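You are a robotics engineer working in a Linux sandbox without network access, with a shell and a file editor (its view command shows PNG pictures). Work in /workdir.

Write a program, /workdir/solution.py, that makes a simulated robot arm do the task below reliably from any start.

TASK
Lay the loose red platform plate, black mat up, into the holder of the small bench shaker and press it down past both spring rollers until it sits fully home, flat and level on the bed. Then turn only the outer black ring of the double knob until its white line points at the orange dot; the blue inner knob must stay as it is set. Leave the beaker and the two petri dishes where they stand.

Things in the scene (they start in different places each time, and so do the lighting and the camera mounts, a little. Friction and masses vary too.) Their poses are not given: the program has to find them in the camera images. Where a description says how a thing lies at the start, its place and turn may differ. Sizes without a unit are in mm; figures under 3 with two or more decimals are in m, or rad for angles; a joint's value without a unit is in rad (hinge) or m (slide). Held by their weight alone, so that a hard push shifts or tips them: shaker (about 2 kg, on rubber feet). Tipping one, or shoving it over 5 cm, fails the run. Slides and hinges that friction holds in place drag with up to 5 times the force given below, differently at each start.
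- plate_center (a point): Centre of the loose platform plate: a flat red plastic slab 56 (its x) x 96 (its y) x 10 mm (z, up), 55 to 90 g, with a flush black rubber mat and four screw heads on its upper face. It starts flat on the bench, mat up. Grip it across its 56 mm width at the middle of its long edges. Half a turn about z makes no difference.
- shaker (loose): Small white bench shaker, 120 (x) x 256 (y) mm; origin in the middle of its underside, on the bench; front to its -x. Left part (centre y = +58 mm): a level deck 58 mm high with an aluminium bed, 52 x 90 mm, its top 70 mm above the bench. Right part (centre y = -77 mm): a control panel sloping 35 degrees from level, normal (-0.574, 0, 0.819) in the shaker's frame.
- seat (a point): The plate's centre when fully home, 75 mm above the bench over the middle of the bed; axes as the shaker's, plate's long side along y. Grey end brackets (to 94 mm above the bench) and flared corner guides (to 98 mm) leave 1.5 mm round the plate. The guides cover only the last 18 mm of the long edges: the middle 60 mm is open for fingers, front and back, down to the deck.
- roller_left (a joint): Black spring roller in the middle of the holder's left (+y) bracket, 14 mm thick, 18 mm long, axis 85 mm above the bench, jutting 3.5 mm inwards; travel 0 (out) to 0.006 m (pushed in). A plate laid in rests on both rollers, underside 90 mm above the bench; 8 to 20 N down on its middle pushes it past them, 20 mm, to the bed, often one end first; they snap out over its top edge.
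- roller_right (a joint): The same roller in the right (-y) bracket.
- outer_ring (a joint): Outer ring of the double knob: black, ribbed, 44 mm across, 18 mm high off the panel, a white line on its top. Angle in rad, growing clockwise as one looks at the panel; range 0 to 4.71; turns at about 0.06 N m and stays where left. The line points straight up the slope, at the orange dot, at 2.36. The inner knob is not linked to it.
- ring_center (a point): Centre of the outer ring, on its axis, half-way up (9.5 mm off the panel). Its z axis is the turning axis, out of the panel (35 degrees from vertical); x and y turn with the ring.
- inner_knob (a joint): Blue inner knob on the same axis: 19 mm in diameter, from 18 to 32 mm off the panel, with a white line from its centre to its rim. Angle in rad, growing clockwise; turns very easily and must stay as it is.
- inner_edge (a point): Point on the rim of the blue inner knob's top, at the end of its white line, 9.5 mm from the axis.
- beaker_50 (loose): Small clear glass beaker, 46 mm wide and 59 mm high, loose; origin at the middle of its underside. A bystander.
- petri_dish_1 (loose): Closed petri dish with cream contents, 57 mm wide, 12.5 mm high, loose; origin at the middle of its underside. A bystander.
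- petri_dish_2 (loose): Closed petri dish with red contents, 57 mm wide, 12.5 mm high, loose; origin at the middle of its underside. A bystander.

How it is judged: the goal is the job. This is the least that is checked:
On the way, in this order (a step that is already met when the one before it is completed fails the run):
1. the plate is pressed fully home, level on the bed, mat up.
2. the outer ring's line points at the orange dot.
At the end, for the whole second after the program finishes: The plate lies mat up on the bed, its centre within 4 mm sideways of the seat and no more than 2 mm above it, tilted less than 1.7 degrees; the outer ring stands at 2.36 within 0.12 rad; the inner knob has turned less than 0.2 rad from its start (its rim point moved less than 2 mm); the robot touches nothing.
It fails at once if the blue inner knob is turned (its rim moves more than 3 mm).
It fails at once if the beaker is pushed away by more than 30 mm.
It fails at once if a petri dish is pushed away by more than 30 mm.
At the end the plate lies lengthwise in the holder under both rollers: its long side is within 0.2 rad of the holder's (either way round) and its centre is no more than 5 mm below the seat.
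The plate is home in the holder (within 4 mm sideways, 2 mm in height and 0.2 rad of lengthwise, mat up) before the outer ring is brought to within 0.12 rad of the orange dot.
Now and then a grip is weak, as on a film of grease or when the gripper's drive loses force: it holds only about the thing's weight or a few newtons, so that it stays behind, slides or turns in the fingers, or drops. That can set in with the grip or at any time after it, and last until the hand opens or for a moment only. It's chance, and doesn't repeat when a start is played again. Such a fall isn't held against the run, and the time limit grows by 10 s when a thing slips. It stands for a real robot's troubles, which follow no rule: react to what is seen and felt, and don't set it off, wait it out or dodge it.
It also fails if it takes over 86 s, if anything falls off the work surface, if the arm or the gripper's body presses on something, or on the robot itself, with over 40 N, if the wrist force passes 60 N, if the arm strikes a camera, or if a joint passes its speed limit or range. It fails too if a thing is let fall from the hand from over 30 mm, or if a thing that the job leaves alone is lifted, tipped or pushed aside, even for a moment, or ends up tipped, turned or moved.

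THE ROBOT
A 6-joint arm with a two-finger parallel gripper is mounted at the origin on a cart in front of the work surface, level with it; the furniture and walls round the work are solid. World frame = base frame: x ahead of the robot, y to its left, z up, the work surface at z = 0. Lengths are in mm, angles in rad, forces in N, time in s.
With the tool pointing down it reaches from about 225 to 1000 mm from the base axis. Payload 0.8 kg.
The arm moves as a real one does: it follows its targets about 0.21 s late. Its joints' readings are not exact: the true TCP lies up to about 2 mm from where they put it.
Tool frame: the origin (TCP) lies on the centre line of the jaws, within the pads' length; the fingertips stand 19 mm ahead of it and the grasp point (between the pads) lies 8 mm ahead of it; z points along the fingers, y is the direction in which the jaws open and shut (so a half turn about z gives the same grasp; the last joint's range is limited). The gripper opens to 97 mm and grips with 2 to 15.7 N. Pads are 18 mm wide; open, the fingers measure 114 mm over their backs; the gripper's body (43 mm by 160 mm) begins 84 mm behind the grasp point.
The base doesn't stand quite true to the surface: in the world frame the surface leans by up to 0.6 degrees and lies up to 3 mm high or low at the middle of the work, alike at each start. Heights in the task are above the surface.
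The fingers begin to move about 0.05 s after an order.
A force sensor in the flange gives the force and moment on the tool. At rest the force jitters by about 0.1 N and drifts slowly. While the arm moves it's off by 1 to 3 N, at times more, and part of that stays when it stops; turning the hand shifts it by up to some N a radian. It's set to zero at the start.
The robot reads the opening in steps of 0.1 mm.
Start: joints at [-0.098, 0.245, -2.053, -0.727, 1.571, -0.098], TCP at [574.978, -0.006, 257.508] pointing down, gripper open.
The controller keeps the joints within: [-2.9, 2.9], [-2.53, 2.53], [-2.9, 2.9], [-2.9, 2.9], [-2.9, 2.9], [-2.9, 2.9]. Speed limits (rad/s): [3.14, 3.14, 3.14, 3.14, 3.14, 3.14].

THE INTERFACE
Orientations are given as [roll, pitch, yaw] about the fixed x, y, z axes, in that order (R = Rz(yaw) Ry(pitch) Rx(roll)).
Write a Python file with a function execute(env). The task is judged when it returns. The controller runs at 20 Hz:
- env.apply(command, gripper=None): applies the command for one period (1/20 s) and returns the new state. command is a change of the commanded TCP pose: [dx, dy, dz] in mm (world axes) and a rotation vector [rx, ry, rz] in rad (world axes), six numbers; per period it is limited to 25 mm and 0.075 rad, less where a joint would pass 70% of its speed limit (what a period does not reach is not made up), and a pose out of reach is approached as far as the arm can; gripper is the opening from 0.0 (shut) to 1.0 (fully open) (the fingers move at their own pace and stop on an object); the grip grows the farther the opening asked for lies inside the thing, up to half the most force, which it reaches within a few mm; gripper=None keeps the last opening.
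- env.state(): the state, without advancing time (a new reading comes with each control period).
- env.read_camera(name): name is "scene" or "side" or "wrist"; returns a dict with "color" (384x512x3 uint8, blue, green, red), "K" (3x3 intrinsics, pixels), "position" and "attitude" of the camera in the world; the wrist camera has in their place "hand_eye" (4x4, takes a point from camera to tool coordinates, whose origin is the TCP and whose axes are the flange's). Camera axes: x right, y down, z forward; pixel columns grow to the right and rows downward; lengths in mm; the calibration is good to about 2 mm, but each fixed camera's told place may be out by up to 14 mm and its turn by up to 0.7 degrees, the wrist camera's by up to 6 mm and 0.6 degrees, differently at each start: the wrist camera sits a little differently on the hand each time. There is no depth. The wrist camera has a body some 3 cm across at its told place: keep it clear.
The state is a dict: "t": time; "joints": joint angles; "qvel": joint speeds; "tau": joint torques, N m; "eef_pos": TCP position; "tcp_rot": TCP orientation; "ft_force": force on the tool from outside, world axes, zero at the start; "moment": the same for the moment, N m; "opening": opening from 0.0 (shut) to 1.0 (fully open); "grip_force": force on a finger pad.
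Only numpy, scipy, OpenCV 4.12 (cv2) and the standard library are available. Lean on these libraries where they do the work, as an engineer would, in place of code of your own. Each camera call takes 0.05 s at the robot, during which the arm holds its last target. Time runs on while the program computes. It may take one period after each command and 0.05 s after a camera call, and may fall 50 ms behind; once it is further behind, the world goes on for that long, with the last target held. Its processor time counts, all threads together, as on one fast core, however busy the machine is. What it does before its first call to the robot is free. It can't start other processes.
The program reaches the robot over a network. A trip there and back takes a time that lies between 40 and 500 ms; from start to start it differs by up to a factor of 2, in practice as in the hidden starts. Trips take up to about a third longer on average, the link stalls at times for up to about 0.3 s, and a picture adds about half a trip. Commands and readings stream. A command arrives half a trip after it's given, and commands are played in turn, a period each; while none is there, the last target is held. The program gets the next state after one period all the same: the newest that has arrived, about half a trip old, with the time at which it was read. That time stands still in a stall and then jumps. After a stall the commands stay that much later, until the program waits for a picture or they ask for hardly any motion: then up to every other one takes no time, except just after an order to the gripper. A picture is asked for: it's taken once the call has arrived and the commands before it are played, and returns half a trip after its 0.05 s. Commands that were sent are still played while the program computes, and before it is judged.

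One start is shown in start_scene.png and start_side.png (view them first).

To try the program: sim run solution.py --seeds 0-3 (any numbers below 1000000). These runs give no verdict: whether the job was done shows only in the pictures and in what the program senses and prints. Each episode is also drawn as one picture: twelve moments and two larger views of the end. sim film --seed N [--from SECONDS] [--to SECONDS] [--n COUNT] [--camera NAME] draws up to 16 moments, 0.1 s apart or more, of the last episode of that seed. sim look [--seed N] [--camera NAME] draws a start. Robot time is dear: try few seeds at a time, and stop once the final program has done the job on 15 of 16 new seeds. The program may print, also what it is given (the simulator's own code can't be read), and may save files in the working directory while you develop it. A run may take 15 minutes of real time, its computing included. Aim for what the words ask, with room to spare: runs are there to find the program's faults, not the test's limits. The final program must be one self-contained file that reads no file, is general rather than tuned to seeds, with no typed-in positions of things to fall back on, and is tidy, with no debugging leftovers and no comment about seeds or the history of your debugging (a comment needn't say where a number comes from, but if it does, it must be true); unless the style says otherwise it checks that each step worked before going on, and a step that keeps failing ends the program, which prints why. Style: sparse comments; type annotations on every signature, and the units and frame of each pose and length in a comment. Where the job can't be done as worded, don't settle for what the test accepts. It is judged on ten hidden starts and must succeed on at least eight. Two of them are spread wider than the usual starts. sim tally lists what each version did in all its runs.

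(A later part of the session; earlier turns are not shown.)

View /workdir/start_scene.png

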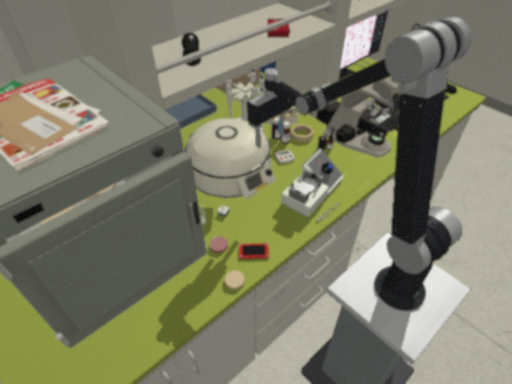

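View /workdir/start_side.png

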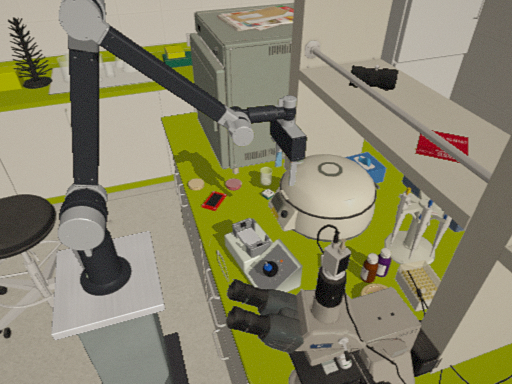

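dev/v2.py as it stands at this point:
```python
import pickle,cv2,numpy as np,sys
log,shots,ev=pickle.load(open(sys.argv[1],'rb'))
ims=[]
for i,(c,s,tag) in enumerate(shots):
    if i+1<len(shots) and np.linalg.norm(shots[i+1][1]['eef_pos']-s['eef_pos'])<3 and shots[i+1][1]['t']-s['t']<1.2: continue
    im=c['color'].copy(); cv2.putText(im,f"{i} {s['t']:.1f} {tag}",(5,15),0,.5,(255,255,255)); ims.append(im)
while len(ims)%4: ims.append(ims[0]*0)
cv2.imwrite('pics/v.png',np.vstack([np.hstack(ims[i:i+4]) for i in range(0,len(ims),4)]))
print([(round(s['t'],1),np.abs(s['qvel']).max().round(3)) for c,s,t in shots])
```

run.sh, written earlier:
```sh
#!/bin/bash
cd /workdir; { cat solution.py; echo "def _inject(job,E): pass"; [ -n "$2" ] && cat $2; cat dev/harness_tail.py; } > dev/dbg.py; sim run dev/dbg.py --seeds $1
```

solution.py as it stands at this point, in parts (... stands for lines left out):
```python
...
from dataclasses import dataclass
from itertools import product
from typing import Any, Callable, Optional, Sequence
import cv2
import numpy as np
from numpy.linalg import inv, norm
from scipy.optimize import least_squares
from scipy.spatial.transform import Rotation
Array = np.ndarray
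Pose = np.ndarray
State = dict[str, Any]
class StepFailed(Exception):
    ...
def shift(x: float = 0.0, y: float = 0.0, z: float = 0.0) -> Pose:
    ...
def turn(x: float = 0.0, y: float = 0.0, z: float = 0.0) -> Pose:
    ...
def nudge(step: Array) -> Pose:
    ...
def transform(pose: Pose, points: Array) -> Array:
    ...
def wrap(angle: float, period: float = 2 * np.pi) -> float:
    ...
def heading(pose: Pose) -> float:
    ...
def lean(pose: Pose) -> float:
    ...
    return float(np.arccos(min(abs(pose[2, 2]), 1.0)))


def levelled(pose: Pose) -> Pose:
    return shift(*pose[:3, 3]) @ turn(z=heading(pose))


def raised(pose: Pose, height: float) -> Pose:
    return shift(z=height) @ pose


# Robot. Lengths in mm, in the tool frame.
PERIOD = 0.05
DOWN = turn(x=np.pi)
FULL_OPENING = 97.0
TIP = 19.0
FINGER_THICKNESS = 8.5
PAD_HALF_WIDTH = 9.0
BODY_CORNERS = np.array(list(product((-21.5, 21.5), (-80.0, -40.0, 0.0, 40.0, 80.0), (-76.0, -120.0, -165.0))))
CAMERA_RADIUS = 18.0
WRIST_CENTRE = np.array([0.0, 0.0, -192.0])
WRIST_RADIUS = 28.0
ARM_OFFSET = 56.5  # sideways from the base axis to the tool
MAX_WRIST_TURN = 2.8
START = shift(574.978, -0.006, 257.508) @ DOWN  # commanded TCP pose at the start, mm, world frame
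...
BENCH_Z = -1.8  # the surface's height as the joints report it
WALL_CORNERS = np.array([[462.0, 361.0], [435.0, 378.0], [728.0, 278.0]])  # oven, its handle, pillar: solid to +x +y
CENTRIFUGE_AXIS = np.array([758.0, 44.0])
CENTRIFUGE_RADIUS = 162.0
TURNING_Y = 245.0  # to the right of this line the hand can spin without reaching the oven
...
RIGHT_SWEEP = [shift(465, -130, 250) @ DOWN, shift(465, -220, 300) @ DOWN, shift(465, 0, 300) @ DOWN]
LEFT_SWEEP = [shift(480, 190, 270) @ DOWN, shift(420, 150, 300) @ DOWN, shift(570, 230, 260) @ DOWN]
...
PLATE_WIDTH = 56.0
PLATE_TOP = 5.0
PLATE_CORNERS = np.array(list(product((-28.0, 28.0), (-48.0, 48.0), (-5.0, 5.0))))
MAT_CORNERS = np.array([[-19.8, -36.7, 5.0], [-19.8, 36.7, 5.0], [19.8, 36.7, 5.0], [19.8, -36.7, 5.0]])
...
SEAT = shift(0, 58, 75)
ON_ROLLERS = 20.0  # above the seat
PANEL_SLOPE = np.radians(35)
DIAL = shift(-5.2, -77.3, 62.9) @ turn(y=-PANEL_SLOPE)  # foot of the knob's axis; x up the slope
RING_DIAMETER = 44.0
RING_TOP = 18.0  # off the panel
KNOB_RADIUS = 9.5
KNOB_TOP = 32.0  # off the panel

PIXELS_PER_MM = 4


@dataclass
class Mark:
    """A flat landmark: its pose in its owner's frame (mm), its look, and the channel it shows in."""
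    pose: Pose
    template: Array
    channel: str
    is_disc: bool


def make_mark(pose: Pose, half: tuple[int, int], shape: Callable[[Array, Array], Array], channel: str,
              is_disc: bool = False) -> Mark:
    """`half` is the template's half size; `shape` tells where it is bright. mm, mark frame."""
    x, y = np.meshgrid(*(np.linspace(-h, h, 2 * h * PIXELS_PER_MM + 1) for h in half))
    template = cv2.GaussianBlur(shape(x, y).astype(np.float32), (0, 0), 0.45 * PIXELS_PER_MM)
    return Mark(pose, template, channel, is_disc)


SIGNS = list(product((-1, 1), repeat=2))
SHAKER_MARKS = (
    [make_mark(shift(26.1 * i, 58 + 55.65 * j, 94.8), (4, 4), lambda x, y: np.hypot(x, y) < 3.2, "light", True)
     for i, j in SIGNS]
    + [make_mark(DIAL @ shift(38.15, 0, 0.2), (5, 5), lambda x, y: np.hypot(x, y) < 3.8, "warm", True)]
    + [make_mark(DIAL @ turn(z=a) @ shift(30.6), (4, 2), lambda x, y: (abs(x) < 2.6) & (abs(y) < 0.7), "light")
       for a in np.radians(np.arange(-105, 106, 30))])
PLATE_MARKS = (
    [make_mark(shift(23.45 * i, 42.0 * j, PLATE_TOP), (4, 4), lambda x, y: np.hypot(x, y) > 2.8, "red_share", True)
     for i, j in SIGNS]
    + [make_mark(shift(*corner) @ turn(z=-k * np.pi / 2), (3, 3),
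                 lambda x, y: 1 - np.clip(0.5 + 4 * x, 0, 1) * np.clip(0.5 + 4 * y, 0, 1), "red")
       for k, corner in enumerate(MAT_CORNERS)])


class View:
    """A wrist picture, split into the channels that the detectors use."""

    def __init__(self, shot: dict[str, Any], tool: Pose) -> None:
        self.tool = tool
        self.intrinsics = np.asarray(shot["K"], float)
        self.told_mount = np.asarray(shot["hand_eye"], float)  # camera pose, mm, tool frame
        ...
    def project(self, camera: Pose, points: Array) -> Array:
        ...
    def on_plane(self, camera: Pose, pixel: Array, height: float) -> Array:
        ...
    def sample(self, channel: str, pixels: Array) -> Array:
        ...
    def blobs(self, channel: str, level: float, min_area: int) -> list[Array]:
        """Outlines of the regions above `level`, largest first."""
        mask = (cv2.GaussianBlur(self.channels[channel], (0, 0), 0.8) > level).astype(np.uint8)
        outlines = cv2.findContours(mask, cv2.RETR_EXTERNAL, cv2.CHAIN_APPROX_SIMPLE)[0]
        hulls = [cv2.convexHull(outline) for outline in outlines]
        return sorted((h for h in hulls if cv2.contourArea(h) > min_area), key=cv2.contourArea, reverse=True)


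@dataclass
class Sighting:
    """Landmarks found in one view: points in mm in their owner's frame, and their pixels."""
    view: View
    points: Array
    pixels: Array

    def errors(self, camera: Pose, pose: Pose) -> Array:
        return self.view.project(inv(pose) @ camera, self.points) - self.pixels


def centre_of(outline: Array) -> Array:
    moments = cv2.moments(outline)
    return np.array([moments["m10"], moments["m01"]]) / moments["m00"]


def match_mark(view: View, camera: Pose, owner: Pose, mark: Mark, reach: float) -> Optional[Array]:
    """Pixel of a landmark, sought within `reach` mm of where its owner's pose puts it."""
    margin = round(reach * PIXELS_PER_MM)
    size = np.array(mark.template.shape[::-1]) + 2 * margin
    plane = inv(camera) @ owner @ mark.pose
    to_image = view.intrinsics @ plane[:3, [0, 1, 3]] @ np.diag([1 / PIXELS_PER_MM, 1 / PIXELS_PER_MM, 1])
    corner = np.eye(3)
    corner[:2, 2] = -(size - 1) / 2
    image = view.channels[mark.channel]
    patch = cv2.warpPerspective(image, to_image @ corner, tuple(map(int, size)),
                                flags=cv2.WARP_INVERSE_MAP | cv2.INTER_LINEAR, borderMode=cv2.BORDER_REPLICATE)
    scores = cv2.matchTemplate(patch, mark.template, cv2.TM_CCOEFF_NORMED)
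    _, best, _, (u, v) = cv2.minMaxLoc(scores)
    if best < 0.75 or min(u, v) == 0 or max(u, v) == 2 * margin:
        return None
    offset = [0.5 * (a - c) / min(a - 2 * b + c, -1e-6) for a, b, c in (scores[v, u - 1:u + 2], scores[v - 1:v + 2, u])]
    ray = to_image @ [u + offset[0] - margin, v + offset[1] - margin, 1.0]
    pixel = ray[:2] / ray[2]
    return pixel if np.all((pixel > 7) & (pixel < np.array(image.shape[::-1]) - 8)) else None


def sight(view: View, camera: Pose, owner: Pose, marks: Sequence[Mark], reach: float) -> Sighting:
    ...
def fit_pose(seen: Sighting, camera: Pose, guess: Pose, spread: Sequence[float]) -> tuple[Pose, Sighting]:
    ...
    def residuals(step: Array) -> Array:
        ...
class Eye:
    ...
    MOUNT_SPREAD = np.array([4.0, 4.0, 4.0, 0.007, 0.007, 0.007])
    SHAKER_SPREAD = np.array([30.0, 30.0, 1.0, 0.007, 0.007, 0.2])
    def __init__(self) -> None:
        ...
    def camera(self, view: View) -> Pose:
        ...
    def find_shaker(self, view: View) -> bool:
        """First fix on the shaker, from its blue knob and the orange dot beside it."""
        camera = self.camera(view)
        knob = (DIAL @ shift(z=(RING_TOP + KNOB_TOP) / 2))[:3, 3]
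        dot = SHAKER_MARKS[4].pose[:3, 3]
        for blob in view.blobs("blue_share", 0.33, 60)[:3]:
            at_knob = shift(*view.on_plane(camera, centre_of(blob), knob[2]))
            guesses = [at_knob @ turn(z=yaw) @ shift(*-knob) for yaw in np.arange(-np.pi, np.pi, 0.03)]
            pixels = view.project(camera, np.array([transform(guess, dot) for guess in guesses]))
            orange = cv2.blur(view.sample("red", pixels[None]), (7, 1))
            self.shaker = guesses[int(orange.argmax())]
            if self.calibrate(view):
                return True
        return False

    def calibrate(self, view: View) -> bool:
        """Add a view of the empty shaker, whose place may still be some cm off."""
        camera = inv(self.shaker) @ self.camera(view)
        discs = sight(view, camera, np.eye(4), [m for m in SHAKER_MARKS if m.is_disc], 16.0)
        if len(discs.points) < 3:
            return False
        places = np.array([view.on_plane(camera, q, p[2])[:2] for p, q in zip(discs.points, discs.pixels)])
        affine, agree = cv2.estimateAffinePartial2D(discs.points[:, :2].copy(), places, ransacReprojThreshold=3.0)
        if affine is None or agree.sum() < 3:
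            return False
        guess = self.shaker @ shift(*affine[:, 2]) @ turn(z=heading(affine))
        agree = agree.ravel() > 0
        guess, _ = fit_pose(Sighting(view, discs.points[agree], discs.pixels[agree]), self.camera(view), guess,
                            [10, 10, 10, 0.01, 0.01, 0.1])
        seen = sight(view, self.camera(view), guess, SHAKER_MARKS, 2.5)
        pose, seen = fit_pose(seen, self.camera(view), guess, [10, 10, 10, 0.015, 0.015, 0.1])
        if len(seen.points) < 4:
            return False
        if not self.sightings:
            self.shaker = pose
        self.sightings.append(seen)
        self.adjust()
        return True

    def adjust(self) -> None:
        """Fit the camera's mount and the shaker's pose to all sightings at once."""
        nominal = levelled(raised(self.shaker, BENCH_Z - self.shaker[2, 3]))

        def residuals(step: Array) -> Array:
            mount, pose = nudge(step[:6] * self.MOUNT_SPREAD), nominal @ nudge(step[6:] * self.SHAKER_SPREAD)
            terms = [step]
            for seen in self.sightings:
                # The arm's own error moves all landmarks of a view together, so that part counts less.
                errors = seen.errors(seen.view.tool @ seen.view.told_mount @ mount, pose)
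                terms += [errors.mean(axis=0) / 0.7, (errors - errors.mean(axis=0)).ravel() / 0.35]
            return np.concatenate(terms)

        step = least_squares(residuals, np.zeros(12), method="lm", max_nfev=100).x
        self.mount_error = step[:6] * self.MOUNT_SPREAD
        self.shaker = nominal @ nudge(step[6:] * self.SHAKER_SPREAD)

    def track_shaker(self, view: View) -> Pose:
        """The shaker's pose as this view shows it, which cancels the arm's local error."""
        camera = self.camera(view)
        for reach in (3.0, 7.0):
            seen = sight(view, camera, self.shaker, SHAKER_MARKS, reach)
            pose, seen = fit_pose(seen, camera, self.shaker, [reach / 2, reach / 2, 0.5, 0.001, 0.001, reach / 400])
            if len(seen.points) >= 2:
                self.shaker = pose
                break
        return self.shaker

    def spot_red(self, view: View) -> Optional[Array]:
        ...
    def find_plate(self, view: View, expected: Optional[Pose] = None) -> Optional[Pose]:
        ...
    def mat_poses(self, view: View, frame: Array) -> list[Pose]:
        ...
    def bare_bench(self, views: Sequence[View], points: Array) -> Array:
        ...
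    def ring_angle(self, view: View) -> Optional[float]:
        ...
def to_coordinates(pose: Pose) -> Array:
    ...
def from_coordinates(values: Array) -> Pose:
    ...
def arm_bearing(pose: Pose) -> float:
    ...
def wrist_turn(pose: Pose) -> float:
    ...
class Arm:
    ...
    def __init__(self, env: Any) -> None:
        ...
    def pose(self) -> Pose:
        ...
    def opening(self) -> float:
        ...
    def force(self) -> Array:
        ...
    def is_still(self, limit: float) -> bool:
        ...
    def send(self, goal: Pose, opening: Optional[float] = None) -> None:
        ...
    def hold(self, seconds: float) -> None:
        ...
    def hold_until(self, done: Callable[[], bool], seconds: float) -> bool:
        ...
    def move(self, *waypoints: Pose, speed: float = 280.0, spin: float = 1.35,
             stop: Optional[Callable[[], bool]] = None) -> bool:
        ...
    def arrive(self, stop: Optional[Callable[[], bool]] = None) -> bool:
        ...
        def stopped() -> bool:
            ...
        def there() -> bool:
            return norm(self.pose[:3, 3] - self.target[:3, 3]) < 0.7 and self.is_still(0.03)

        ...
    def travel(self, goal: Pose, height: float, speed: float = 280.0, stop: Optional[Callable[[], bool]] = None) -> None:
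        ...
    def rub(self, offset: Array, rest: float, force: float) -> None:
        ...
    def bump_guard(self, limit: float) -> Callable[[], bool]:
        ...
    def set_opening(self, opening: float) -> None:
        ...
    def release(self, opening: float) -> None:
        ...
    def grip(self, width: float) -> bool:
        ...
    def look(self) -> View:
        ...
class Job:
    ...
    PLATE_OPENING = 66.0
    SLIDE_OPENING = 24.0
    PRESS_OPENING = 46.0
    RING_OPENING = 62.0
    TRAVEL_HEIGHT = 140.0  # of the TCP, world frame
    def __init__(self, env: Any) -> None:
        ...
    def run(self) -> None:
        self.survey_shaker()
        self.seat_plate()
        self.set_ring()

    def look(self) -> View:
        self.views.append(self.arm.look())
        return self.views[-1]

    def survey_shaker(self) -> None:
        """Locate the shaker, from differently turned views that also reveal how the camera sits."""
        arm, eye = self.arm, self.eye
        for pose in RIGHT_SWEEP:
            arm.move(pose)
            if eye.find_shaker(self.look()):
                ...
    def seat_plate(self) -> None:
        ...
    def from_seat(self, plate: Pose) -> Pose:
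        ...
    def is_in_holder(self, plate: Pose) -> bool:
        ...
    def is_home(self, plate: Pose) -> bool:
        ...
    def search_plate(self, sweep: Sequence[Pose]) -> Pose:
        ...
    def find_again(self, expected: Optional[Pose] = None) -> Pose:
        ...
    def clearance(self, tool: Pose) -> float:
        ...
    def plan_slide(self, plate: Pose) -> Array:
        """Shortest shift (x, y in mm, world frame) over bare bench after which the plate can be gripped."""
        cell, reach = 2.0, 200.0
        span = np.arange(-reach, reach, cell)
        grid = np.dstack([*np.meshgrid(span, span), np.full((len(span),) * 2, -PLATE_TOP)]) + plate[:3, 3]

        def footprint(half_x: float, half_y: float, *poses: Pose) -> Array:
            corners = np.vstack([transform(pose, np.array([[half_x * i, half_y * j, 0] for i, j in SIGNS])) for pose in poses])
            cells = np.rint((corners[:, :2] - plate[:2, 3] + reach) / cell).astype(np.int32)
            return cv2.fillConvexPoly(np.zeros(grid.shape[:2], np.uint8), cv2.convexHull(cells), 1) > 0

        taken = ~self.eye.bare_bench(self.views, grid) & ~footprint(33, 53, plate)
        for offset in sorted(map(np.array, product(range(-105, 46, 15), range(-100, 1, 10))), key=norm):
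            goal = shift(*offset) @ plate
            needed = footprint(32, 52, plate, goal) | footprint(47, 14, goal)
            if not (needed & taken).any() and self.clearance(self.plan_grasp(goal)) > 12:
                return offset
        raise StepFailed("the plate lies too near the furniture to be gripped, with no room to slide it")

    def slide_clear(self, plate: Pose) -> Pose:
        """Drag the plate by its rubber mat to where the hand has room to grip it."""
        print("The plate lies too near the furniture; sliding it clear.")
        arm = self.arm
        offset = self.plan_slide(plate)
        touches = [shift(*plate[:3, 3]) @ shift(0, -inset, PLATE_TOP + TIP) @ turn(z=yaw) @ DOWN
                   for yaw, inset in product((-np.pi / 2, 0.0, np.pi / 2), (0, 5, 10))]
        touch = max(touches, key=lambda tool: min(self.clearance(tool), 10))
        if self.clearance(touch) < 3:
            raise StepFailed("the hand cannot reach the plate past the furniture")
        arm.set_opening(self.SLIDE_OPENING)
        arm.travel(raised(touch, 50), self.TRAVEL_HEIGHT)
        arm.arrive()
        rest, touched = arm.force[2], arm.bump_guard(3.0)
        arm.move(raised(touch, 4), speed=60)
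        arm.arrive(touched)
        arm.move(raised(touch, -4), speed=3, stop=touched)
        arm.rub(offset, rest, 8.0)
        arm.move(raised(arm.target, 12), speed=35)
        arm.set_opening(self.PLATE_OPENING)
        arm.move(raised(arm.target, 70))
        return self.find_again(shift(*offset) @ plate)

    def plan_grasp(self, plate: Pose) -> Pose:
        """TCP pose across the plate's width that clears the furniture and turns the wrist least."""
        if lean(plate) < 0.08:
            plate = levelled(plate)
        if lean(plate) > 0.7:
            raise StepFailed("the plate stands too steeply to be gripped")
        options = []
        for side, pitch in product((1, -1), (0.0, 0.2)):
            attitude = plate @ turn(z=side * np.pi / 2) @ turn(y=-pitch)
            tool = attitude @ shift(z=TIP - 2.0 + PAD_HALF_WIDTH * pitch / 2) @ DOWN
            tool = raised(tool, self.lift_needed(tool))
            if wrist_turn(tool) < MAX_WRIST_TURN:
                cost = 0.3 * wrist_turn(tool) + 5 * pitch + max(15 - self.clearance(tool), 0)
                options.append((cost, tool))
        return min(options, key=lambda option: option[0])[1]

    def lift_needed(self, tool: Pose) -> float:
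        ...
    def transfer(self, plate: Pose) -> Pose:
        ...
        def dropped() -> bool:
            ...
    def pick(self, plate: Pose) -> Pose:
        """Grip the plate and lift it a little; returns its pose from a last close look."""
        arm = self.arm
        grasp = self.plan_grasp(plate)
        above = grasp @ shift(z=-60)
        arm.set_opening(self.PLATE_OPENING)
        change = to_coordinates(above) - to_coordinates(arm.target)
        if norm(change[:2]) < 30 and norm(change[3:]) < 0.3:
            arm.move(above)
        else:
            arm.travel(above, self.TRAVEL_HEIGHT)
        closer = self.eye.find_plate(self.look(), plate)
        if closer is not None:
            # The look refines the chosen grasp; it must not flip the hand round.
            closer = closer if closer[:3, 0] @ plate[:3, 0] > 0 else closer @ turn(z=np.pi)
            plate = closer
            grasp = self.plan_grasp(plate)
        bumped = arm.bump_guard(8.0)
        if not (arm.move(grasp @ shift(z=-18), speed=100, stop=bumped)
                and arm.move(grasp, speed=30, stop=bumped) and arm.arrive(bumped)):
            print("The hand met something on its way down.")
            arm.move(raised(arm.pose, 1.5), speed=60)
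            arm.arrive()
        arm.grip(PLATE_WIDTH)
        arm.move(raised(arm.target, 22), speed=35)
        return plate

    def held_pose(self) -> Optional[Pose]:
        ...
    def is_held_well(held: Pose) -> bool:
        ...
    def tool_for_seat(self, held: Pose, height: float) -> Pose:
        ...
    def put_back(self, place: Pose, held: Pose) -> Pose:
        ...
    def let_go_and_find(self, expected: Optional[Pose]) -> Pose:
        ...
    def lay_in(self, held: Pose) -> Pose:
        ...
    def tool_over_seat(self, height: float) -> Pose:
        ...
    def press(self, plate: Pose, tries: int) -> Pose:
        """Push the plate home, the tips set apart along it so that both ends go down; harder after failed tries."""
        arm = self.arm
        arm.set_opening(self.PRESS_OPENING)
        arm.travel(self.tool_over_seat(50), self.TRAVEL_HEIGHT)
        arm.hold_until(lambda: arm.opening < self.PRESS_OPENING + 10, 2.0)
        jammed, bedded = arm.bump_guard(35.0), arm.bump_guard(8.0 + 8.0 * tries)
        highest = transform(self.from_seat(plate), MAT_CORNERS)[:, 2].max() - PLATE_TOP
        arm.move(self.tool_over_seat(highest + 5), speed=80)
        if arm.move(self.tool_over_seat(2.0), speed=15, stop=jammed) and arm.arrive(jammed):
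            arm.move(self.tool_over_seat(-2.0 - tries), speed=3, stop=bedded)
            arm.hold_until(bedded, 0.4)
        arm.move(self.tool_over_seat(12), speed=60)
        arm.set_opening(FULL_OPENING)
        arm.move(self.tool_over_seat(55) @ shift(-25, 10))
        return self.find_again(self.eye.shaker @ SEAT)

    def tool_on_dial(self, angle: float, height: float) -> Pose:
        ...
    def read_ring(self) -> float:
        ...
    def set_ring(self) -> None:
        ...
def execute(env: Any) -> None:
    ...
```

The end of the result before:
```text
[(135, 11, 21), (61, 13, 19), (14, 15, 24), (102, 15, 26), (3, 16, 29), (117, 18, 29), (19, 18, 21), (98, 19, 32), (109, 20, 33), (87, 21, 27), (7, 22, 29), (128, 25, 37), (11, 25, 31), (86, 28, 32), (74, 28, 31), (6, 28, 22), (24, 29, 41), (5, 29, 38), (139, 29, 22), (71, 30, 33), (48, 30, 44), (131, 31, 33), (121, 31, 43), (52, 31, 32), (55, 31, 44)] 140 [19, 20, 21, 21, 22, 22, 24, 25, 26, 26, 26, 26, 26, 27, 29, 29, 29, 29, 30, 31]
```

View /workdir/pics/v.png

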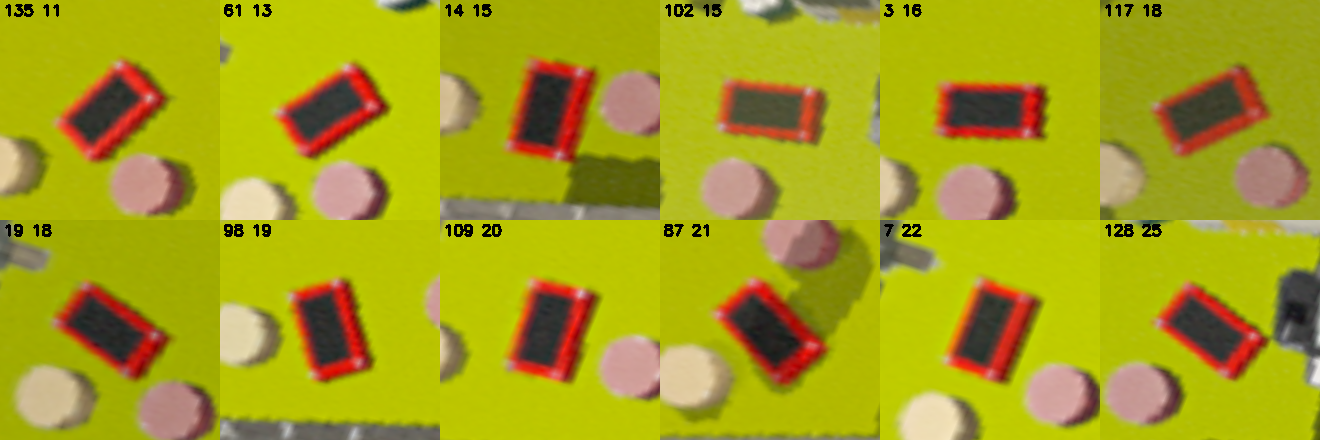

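```bash
cd /workdir; python3 - <<'E'
s=open('solution.py').read()
def rep(a,b,n=1):
    global s
    assert s.count(a)>=1,a
    s=s.replace(a,b)
rep("< 0.7 and self.is_still(0.03)","< 1.0 and self.is_still(0.02)")
rep('''        arm.move(self.tool_over_seat(12), speed=60)
        arm.set_opening(FULL_OPENING)
        arm.move(self.tool_over_seat(55) @ shift(-25, 10))
''','''        arm.move(self.tool_over_seat(28), speed=70)
        arm.move(self.tool_over_seat(55) @ shift(-25, 10))
        arm.set_opening(FULL_OPENING)
''')
rep('''        arm.set_opening(self.PLATE_OPENING)
        arm.move(raised(arm.target, 70))
''','''        arm.move(raised(arm.target, 80))
        arm.set_opening(FULL_OPENING)
''')
rep('''        for reach in (3.0, 7.0):
''','''        for reach, needed in ((3.0, 2), (7.0, 4)):
''')
rep("if len(seen.points) >= 2:","if len(seen.points) >= needed:")
rep('''        if lean(plate) < 0.08:
            plate = levelled(plate)
        if lean''','''        plate = settled(plate)
        if lean''')
rep('''def raised(''','''def settled(pose: Pose) -> Pose:
    """The pose made level, if its lean is no more than measuring error."""
    return levelled(pose) if lean(pose) < 0.06 else pose


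def raised(''')
rep('''            # The look refines the chosen grasp; it must not flip the hand round.
            closer = closer if closer[:3, 0] @ plate[:3, 0] > 0 else closer @ turn(z=np.pi)
            plate = closer
            grasp = self.plan_grasp(plate)
''','''            # The plate looks the same after half a turn; keep the side that was chosen.
            closer = closer if closer[:3, 0] @ plate[:3, 0] > 0 else closer @ turn(z=np.pi)
            grasp = settled(closer) @ inv(settled(plate)) @ grasp
            plate = closer
        grasp = raised(grasp, self.lift_needed(grasp))
''')
rep("            tool = raised(tool, self.lift_needed(tool))\n","")
rep("5 * pitch + max(15 - self.clearance(tool), 0)","15 * pitch + max(12 - self.clearance(tool), 0)")
rep('''        for offset in sorted(map(np.array, product(range(-105, 46, 15), range(-100, 1, 10))), key=norm):
''','''        offsets = sorted(map(np.array, product(range(-105, 46, 15), range(-100, 1, 10))), key=norm)
        for room, offset in product((12, 7), offsets):
''')
rep("self.clearance(self.plan_grasp(goal)) > 12","self.clearance(self.plan_grasp(goal)) > room")
open('solution.py','w').write(s)
E
dev/run.sh 43,80,31,52,89,135,25,72 | grep -v "drawn\|The ring's\|is home"
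```

```text
seed 43: ran (10.92 s, 0.05 s of it while the program computed)
  peaks (forces smoothed over 0.04 s; joint_speed as a share of its limit): {'wrist_N': 0.75, 'joint_speed': 0.4}
  printed:
    Stopped: too few of the shaker's landmarks are visible
      9.5 end; shots 5 max|q| [0.68 0.38 2.47 1.58 1.87 2.17]
    data/r_24748797_469.pkl
seed 80: ran (39.02 s)
  peaks (forces smoothed over 0.04 s; joint_speed as a share of its limit): {'wrist_N': 10.86, 'joint_speed': 0.54}
  printed:
      5.9 shaker [ 468.44 -208.43   -1.86    0.19   -0.1     1.81] mount [ 3.14  1.61  1.91  0.5   0.15 -0.04] [12, 12, 11]
     13.8 picked [400.66 242.23   5.01  -0.    -0.08  25.85] tilt 0.1 clear 65 open 56.1 grip 7.8
     14.6 held (array([-0.27, -0.4 , 16.31]), array([ 0.06,  0.18, -0.02])) grip 7.8
     18.0 held (array([-0.27, -0.41, 16.28]), array([ 0.04,  0.19, -0.02])) grip 7.8
     22.9 laid [ 0.46 -0.52 19.52] [-0.    0.56  0.04] shaker [ 468.63 -208.39   -1.81    0.19   -0.11    1.84]
     29.5 pressed [-0.86 -0.05  0.1 ] [-0.55 -0.11 -0.35] shaker [ 468.53 -208.4    -1.56    0.21   -0.13    1.79]
     31.6 ring 1.345 shaker [ 467.86 -208.26   -1.76    0.2    -0.13    1.63]
     37.6 ring 0.024 shaker [ 468.61 -207.81   -1.84    0.19   -0.12    1.66]
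     37.6 end; shots 12 max|q| [0.87 0.82 2.5  2.12 2.04 2.08]
    data/r_24767114_468.pkl
seed 31: ran (37.38 s, 0.05 s of it while the program computed)
  peaks (forces smoothed over 0.04 s; joint_speed as a share of its limit): {'wrist_N': 11.34, 'joint_speed': 0.53}
  printed:
      5.6 shaker [ 472.98 -201.03   -1.97    0.4    -0.2    -1.11] mount [-4.31  2.83  0.96  0.32 -0.49 -0.28] [11, 12, 11]
     13.8 picked [503.37  65.3    3.86   0.06  -0.21  42.14] tilt 0.2 clear 28 open 56.1 grip 7.8
     14.5 held (array([-0.24, -0.44, 16.39]), array([-0.06,  0.21, -0.03])) grip 7.8
     17.1 held (array([-0.22, -0.45, 16.37]), array([-0.08,  0.19, -0.03])) grip 7.8
     21.9 laid [ 0.38 -0.49 19.47] [-0.11  0.98  0.11] shaker [ 472.87 -201.44   -1.76    0.4    -0.22   -1.19]
     28.6 pressed [-0.66  0.19 -0.13] [-0.01  0.   -0.69] shaker [ 472.76 -201.61   -1.52    0.41   -0.23   -1.13]
     30.7 ring 0.74 shaker [ 473.13 -201.08   -1.93    0.4    -0.23   -1.14]
     36.0 ring 0.012 shaker [ 473.39 -200.8    -1.51    0.4    -0.22   -1.14]
     36.0 end; shots 13 max|q| [0.85 0.83 2.52 2.17 2.01 2.03]
    data/r_24766960_473.pkl
seed 52: ran (38.55 s, 0.06 s of it while the program computed)
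  peaks (forces smoothed over 0.04 s; joint_speed as a share of its limit): {'wrist_N': 13.82, 'joint_speed': 0.56}
  printed:
      5.8 shaker [ 466.03 -130.6    -2.3     0.22   -0.08  -10.42] mount [-0.21 -2.36 -5.16  0.47 -0.   -0.14] [12, 12, 11]
     13.5 picked [425.9  336.41   5.28   0.31  -0.68 102.75] tilt 0.6 clear 16 open 56.1 grip 7.8
     14.3 held (array([-0.35, -0.1 , 17.51]), array([11.09,  0.59,  0.05])) grip 7.8
     17.8 held (array([-0.32, -0.11, 17.49]), array([11.02,  0.65,  0.09])) grip 7.8
     22.7 laid [-0.36 -0.02 19.95] [-0.35 -0.32 -1.05] shaker [ 465.75 -130.3    -2.3     0.22   -0.09  -10.52]
     29.1 pressed [-1.25 -0.1   0.37] [ 0.   -0.13 -0.16] shaker [ 465.66 -130.86   -2.17    0.23   -0.1   -10.46]
     31.3 ring 1.061 shaker [ 465.95 -130.87   -2.22    0.23   -0.1   -10.36]
     37.1 ring 0.015 shaker [ 466.09 -130.31   -1.83    0.23   -0.09  -10.42]
     37.1 end; shots 11 max|q| [0.7  0.93 2.66 2.5  1.86 1.75]
    data/r_24769856_466.pkl
seed 89: ran (37.92 s, 0.14 s of it while the program computed)
  peaks (forces smoothed over 0.04 s; joint_speed as a share of its limit): {'wrist_N': 11.85, 'joint_speed': 0.59}
  printed:
      5.8 shaker [ 464.87 -102.94   -1.83    0.29   -0.05  -10.12] mount [-0.51 -4.91  1.61  0.58 -0.16 -0.21] [11, 12, 11]
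     14.0 picked [381.27 310.07   5.1    0.61   0.27  15.81] tilt 0.7 clear 27 open 56.1 grip 7.8
     14.7 held (array([-0.14, -0.4 , 17.61]), array([10.85,  0.09, -0.07])) grip 7.8
     17.9 held (array([-0.12, -0.38, 17.56]), array([10.8 ,  0.1 , -0.07])) grip 7.8
     22.6 laid [-0.52 -0.65 19.41] [-0.3   1.06 -0.85] shaker [ 464.69 -102.85   -1.88    0.28   -0.05  -10.26]
     28.9 pressed [-1.33 -0.16  0.13] [-0.1  -0.09 -0.06] shaker [ 464.52 -103.18   -1.82    0.28   -0.06  -10.17]
     31.2 ring 0.867 shaker [ 464.52 -103.     -1.86    0.28   -0.07  -10.07]
     36.5 ring 0.012 shaker [ 464.97 -102.53   -1.65    0.27   -0.06  -10.1 ]
     36.5 end; shots 14 max|q| [0.64 0.95 2.69 2.56 1.83 1.7 ]
    data/r_24780388_464.pkl
seed 135: ran (37.23 s, 0.05 s of it while the program computed)
  peaks (forces smoothed over 0.04 s; joint_speed as a share of its limit): {'wrist_N': 13.15, 'joint_speed': 0.6}
  printed:
      5.5 shaker [ 463.91 -171.81   -2.29    0.09    0.03    9.84] mount [ 1.15 -0.6  -5.5   0.23  0.05  0.01] [11, 11, 11]
     13.4 picked [443.23 239.86   4.75   0.06  -0.27  45.08] tilt 0.3 clear 49 open 56.1 grip 7.8
     14.1 held (array([-0.16, -0.03, 16.84]), array([ 0.25,  0.36, -0.05])) grip 7.8
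     17.3 held (array([-0.17, -0.04, 16.83]), array([ 0.25,  0.33, -0.06])) grip 7.8
     22.0 laid [ 0.35 -0.6  19.76] [-0.09  0.1  -0.01] shaker [ 463.94 -171.99   -2.31    0.14    0.02    9.88]
     28.2 pressed [-0.14  0.04  0.27] [-0.04 -0.23 -0.05] shaker [ 463.83 -172.03   -2.16    0.17    0.02    9.81]
     30.3 ring 1.072 shaker [ 463.87 -171.67   -2.14    0.16    0.02    9.76]
     35.8 ring 0.011 shaker [ 464.   -171.61   -1.9     0.16    0.02    9.74]
     35.8 end; shots 12 max|q| [0.83 0.8  2.52 2.07 2.07 2.17]
    data/r_24797678_464.pkl
seed 25: ran (38.08 s)
  peaks (forces smoothed over 0.04 s; joint_speed as a share of its limit): {'wrist_N': 13.0, 'joint_speed': 0.53}
  printed:
      5.7 shaker [ 454.63 -210.69   -2.21    0.27   -0.17   -2.88] mount [ 2.5  -3.41 -0.2   0.06  0.18  0.11] [10, 12, 11]
     13.7 picked [475.67  59.89   3.6    0.16  -0.63 109.69] tilt 0.6 clear 15 open 56.1 grip 7.8
     14.5 held (array([ 0.15, -0.23, 16.45]), array([-0.27,  0.5 , -0.06])) grip 7.8
     17.1 held (array([ 0.17, -0.23, 16.4 ]), array([-0.32,  0.51, -0.06])) grip 7.8
     22.0 laid [ 0.55 -0.39 19.73] [-0.1   0.34 -0.08] shaker [ 454.67 -210.9    -2.15    0.29   -0.18   -2.94]
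     28.7 pressed [-0.55 -0.06  0.02] [-0.36 -0.39 -0.82] shaker [ 454.59 -210.98   -1.87    0.29   -0.19   -2.93]
     30.8 ring 1.151 shaker [ 454.11 -210.76   -2.01    0.28   -0.19   -2.9 ]
     36.7 ring 0.027 shaker [ 454.57 -210.43   -1.93    0.28   -0.19   -2.93]
     36.7 end; shots 11 max|q| [0.89 0.84 2.55 2.2  2.02 2.02]
    data/r_24800106_454.pkl
seed 72: ran (37.73 s)
  peaks (forces smoothed over 0.04 s; joint_speed as a share of its limit): {'wrist_N': 10.54, 'joint_speed': 0.51}
  printed:
      5.8 shaker [ 471.31 -210.01   -1.68    0.26   -0.04   -8.29] mount [-1.36  0.5   4.38 -0.12 -0.2   0.25] [10, 11, 10]
     13.2 picked [483.42 282.17   5.45   0.2   -0.78 128.85] tilt 0.7 clear 27 open 56.1 grip 7.8
     14.0 held (array([-0.15, -0.49, 17.58]), array([10.84,  0.46,  0.11])) grip 7.8
     17.6 held (array([-0.06, -0.48, 17.59]), array([11.03,  0.4 ,  0.06])) grip 7.8
     22.5 laid [-0.48 -0.63 19.43] [-0.29  1.09 -0.77] shaker [ 471.06 -209.76   -1.97    0.26   -0.05   -8.35]
     29.1 pressed [-1.49  0.04 -0.04] [-0.22 -0.21 -0.01] shaker [ 471.2  -210.38   -1.6     0.27   -0.04   -8.39]
     31.2 ring 0.688 shaker [ 471.11 -209.87   -1.45    0.27   -0.05   -8.36]
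     36.4 ring 0.014 shaker [ 471.25 -209.66   -1.23    0.27   -0.05   -8.33]
     36.4 end; shots 12 max|q| [0.84 0.85 2.54 2.26 1.95 1.93]
    data/r_24801222_471.pkl
8 run
```

```bash
cd /workdir; python3 dev/v2.py data/r_24748797_469.pkl; cat > dev/t3.py <<'E'
import sys,pickle,glob,time; sys.path.insert(0,'.')
from solution import *
np.set_printoptions(precision=2,suppress=True,linewidth=170)
def tool(s):
    p=shift(*s['eef_pos']);p[:3,:3]=Rotation.from_euler('xyz',s['tcp_rot']).as_matrix();return p
log,shots,ev=pickle.load(open(sys.argv[1],'rb'))
V=[View(c,tool(s)) for c,s,t in shots]
e=Eye();print(e.find_shaker(V[0]),e.shaker,e.sightings[0].points)
for v in V[1:]:
    d=sight(v,e.camera(v),e.shaker,SHAKER_MARKS[:5],16); print(d.points,d.errors(e.camera(v),e.shaker)); print(e.calibrate(v))
E
python3 dev/t3.py data/r_24748797_469.pkl
```

View /workdir/pics/v.png

```text
[(1.7, np.float64(0.002)), (3.4, np.float64(0.009)), (5.7, np.float64(0.006)), (7.3, np.float64(0.006)), (9.5, np.float64(0.006))]
True [[   0.99   -0.11   -0.    469.94]
 [   0.11    0.99   -0.   -208.22]
 [   0.      0.      1.     -1.7 ]
 [   0.      0.      0.      1.  ]] [[ -26.1     2.35   94.8 ]
 [ -26.1   113.65   94.8 ]
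 [  26.1     2.35   94.8 ]
 [  25.94  -77.3    84.95]
 [   1.29 -106.86   67.44]
 [  12.52  -98.94   75.31]
 [  19.01  -85.22   79.85]
 [  19.01  -69.38   79.85]
 [  12.52  -55.66   75.31]
 [   1.29  -47.74   67.44]]
[[-26.1    2.35  94.8 ]
 [ 25.94 -77.3   84.95]] [[2.89 0.59]
 [2.76 0.5 ]]
False
[[-26.1  113.65  94.8 ]
 [ 25.94 -77.3   84.95]] [[ 3.15 13.26]
 [ 1.08  8.03]]
False
[[-26.1    2.35  94.8 ]
 [ 25.94 -77.3   84.95]] [[3.24 4.91]
 [4.69 4.97]]
False
[[-26.1    2.35  94.8 ]
 [-26.1  113.65  94.8 ]
 [ 25.94 -77.3   84.95]] [[ 0.07 -1.55]
 [-0.43 -0.76]
 [-0.06 -2.2 ]]
True
```

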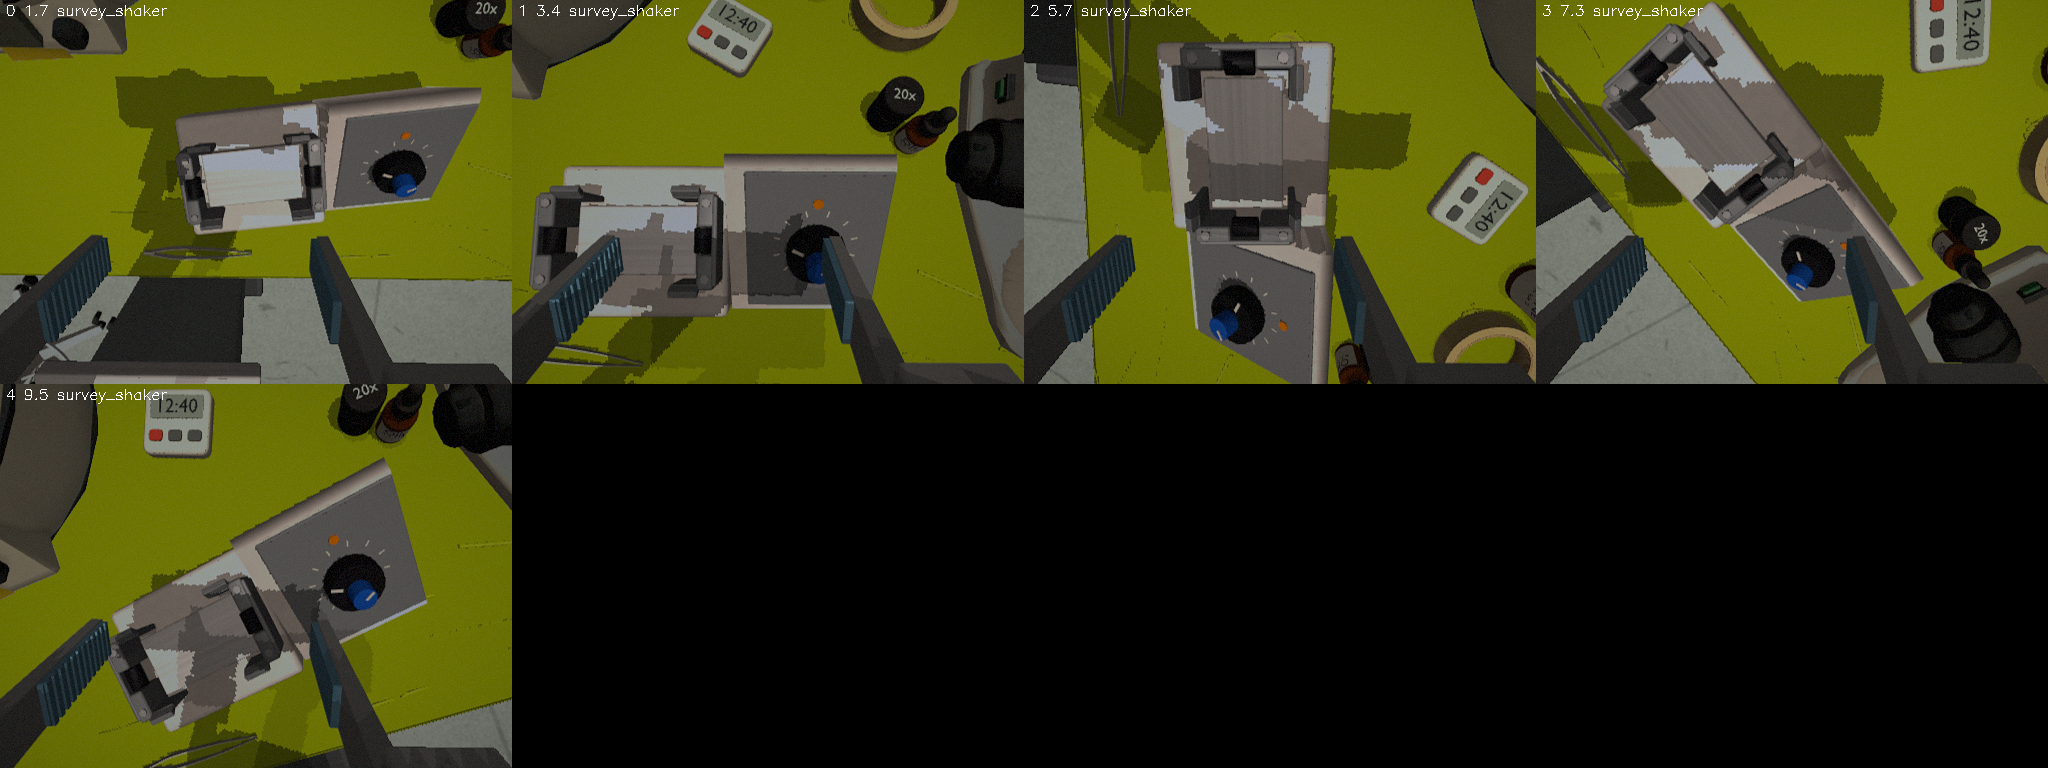

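```bash
cd /workdir; python3 - <<'E'
s=open('solution.py').read()
def rep(a,b,n=1):
    global s
    assert s.count(a)>=1,a
    s=s.replace(a,b)
def between(a,b,new):
    global s
    i=s.index(a);j=s.index(b,i);s=s[:i]+new+s[j:]
between("    def calibrate(","    def adjust(",'''    def calibrate(self, view: View) -> bool:
        """Add a view of the empty shaker, which may lie up to 16 mm from where it is expected."""
        camera = self.camera(view)
        anchors = sight(view, camera, self.shaker, [DOT, *HOLDER_SCREWS], 16.0)
        for point, pixel in zip(anchors.points, anchors.pixels):
            offset = view.on_plane(inv(self.shaker) @ camera, pixel, point[2]) - point
            pose = self.shaker @ shift(*offset)
            for marks, reach in (([DOT, *TICKS], 4.0), (SHAKER_MARKS, 5.0), (SHAKER_MARKS, 2.0)):
                pose, seen = fit_pose(sight(view, camera, pose, marks, reach), camera, pose,
                                      [4, 4, 4, 0.008, 0.008, 0.01 if self.sightings else 0.05])
            if len(seen.points) >= 6:
                if not self.sightings:
                    self.shaker = pose
                self.sightings.append(seen)
                self.adjust()
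                return True
        return False

''')
between("@dataclass\nclass Mark","class View:",'''@dataclass
class Mark:
    """A flat landmark: its pose in its owner's frame (mm), its look, and the channel it shows in."""
    pose: Pose
    template: Array
    channel: str


def make_mark(pose: Pose, half: tuple[int, int], channel: str, shape: Callable[[Array, Array], Array]) -> Mark:
    """`half` is the template's half size and `shape` tells where it is bright, in mm in the mark's frame."""
    x, y = np.meshgrid(*(np.linspace(-h, h, 2 * h * PIXELS_PER_MM + 1) for h in half))
    return Mark(pose, cv2.GaussianBlur(shape(x, y).astype(np.float32), (0, 0), 0.45 * PIXELS_PER_MM), channel)


SIGNS = list(product((-1, 1), repeat=2))
DOT = make_mark(DIAL @ shift(38.15, 0, 0.2), (5, 5), "warm", lambda x, y: np.hypot(x, y) < 3.8)
TICKS = [make_mark(DIAL @ turn(z=angle) @ shift(30.6), (4, 2), "light", lambda x, y: (abs(x) < 2.6) & (abs(y) < 0.7))
         for angle in np.radians(np.arange(-105, 106, 30))]
HOLDER_SCREWS = [make_mark(SEAT @ shift(26.1 * i, 55.65 * j, 19.8), (4, 4), "light", lambda x, y: np.hypot(x, y) < 3.2)
                 for i, j in SIGNS]
SHAKER_MARKS = [*HOLDER_SCREWS, DOT, *TICKS]
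PLATE_MARKS = (
    [make_mark(shift(23.45 * i, 42.0 * j, PLATE_TOP), (4, 4), "red_share", lambda x, y: np.hypot(x, y) > 2.8)
     for i, j in SIGNS]
    + [make_mark(shift(*corner) @ turn(z=-k * np.pi / 2), (3, 3), "red",
                 lambda x, y: 1 - np.clip(0.5 + 4 * x, 0, 1) * np.clip(0.5 + 4 * y, 0, 1))
       for k, corner in enumerate(MAT_CORNERS)])


''')
rep("        dot = SHAKER_MARKS[4].pose[:3, 3]\n","")
rep("transform(guess, dot) for","(guess @ DOT.pose)[:3, 3] for")
rep("best < 0.75","best < 0.7")
open('solution.py','w').write(s)
E
cat > dev/t4.py <<'E'
import sys,pickle,glob,time; sys.path.insert(0,'.')
from solution import *
np.set_printoptions(precision=2,suppress=True,linewidth=170)
def tool(s):
    p=shift(*s['eef_pos']);p[:3,:3]=Rotation.from_euler('xyz',s['tcp_rot']).as_matrix();return p
for f in sorted(glob.glob(sys.argv[1] if len(sys.argv)>1 else 'data/r_*')):
    log,shots,ev=pickle.load(open(f,'rb'))
    V=[View(c,tool(s)) for i,(c,s,t) in enumerate(shots) if t=='survey_shaker' and not(i+1<len(shots) and norm(shots[i+1][1]['eef_pos']-s['eef_pos'])<3)]
    e=Eye();t=time.time();ok=[e.find_shaker(V[0])]+[e.calibrate(v) for v in V[1:3]]
    print(f[7:],ok,[(len(s.points),int((s.points[:,2]>90).sum())) for s in e.sightings],e.shaker[:3,3],(e.shaker-ev[0][2])[:3,3] if ev else '',(e.mount_error-(ev[0][1] if ev else 0))[:3],round(time.time()-t,2))
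E
python3 dev/t4.py
python3 - <<'E'
import pickle,cv2,numpy as np
log,shots,ev=pickle.load(open('data/r_24748797_469.pkl','rb'))
def crop(im,x,y): return cv2.resize((255*(im[y:y+230,x:x+230]/255.)**.7).astype(np.uint8),None,fx=3.5,fy=3.5,interpolation=cv2.INTER_CUBIC)
cv2.imwrite('pics/v.png',np.hstack([crop(shots[1][0]['color'],10,130),crop(shots[2][0]['color'],110,30)]))
E
```

View /workdir/pics/v.png

```text
24216991_461.pkl [True, True, True] [(13, 4), (11, 3), (11, 4)] [463.49 -77.75  -1.59] [ 0.14  0.16 -1.52] [-0.05  0.45  0.96] 0.09
24278945_467.pkl [True, True, True] [(9, 4), (11, 3), (9, 4)] [ 466.7  -173.01   -2.17] [-0.33  0.71  1.66] [-0.78  0.72 -2.13] 0.08
24298526_458.pkl [True, True, True] [(12, 4), (12, 4), (11, 4)] [458.92 -72.7   -2.1 ] [-0.22  0.2   0.13] [-0.33  0.78 -0.66] 0.13
24298926_464.pkl [True, True, True] [(11, 3), (12, 4), (11, 4)] [ 464.71 -150.52   -1.88] [-0.35  0.55  1.05] [-0.57  1.07 -1.62] 0.13
24299014_458.pkl [True, True, True] [(12, 4), (12, 4), (11, 4)] [ 458.25 -206.73   -1.75] [-0.65  0.57  0.94] [-0.97  0.75 -1.58] 0.13
24626566_465.pkl [True, True, True] [(11, 4), (13, 4), (11, 4)] [ 465.48 -200.11   -2.16] [ 0.08  0.03 -0.03] [-0.05 -0.03 -0.  ] 0.13
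24627041_455.pkl [True, True, True] [(12, 4), (13, 4), (10, 3)] [ 455.28 -189.74   -1.61] [-0.1  -0.06  0.19] [ 0.11 -0.08 -0.09] 0.13
24628962_466.pkl [True, True, True] [(9, 4), (11, 3), (11, 4)] [ 466.64 -173.29   -1.96] [ 0.06 -0.    0.  ] [ 0.01 -0.13  0.02] 0.1
24629660_456.pkl [True, True, True] [(12, 4), (13, 4), (11, 4)] [ 456.58 -150.75   -2.07] [-0.08 -0.09  0.13] [ 0.15 -0.11 -0.01] 0.13
24748797_469.pkl [True, True, True] [(11, 3), (12, 4), (9, 2)] [ 466.61 -204.23   -1.76]  [-0.66  3.38  2.13] 0.13
24766960_473.pkl [True, True, True] [(11, 4), (12, 4), (11, 4)] [ 472.97 -201.04   -1.98] [-0. -0. -0.] [-0.02 -0.03  0.01] 0.08
24767114_468.pkl [True, True, True] [(12, 4), (12, 4), (11, 4)] [ 468.43 -208.43   -1.86] [-0.01 -0.   -0.  ] [0.01 0.02 0.  ] 0.12
24769856_466.pkl [True, True, True] [(12, 4), (13, 4), (11, 4)] [ 465.93 -130.68   -2.22] [-0.1  -0.08  0.08] [ 0.16 -0.09  0.02] 0.12
24780388_464.pkl [True, True, True] [(12, 4), (12, 4), (11, 4)] [ 464.87 -102.93   -1.82] [0.   0.01 0.01] [-0.02  0.03 -0.02] 0.12
24797678_464.pkl [True, True, True] [(12, 4), (11, 4), (11, 4)] [ 463.86 -171.85   -2.33] [-0.05 -0.04 -0.05] [0.05 0.05 0.04] 0.1
24800106_454.pkl [True, True, True] [(12, 4), (12, 4), (11, 4)] [ 454.63 -210.68   -2.17] [0.   0.02 0.04] [-0.1   0.13 -0.08] 0.1
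24801222_471.pkl [True, True, True] [(10, 4), (11, 4), (10, 3)] [ 471.31 -210.     -1.67] [-0.01  0.01  0.01] [-0.01 -0.01 -0.01] 0.13
```

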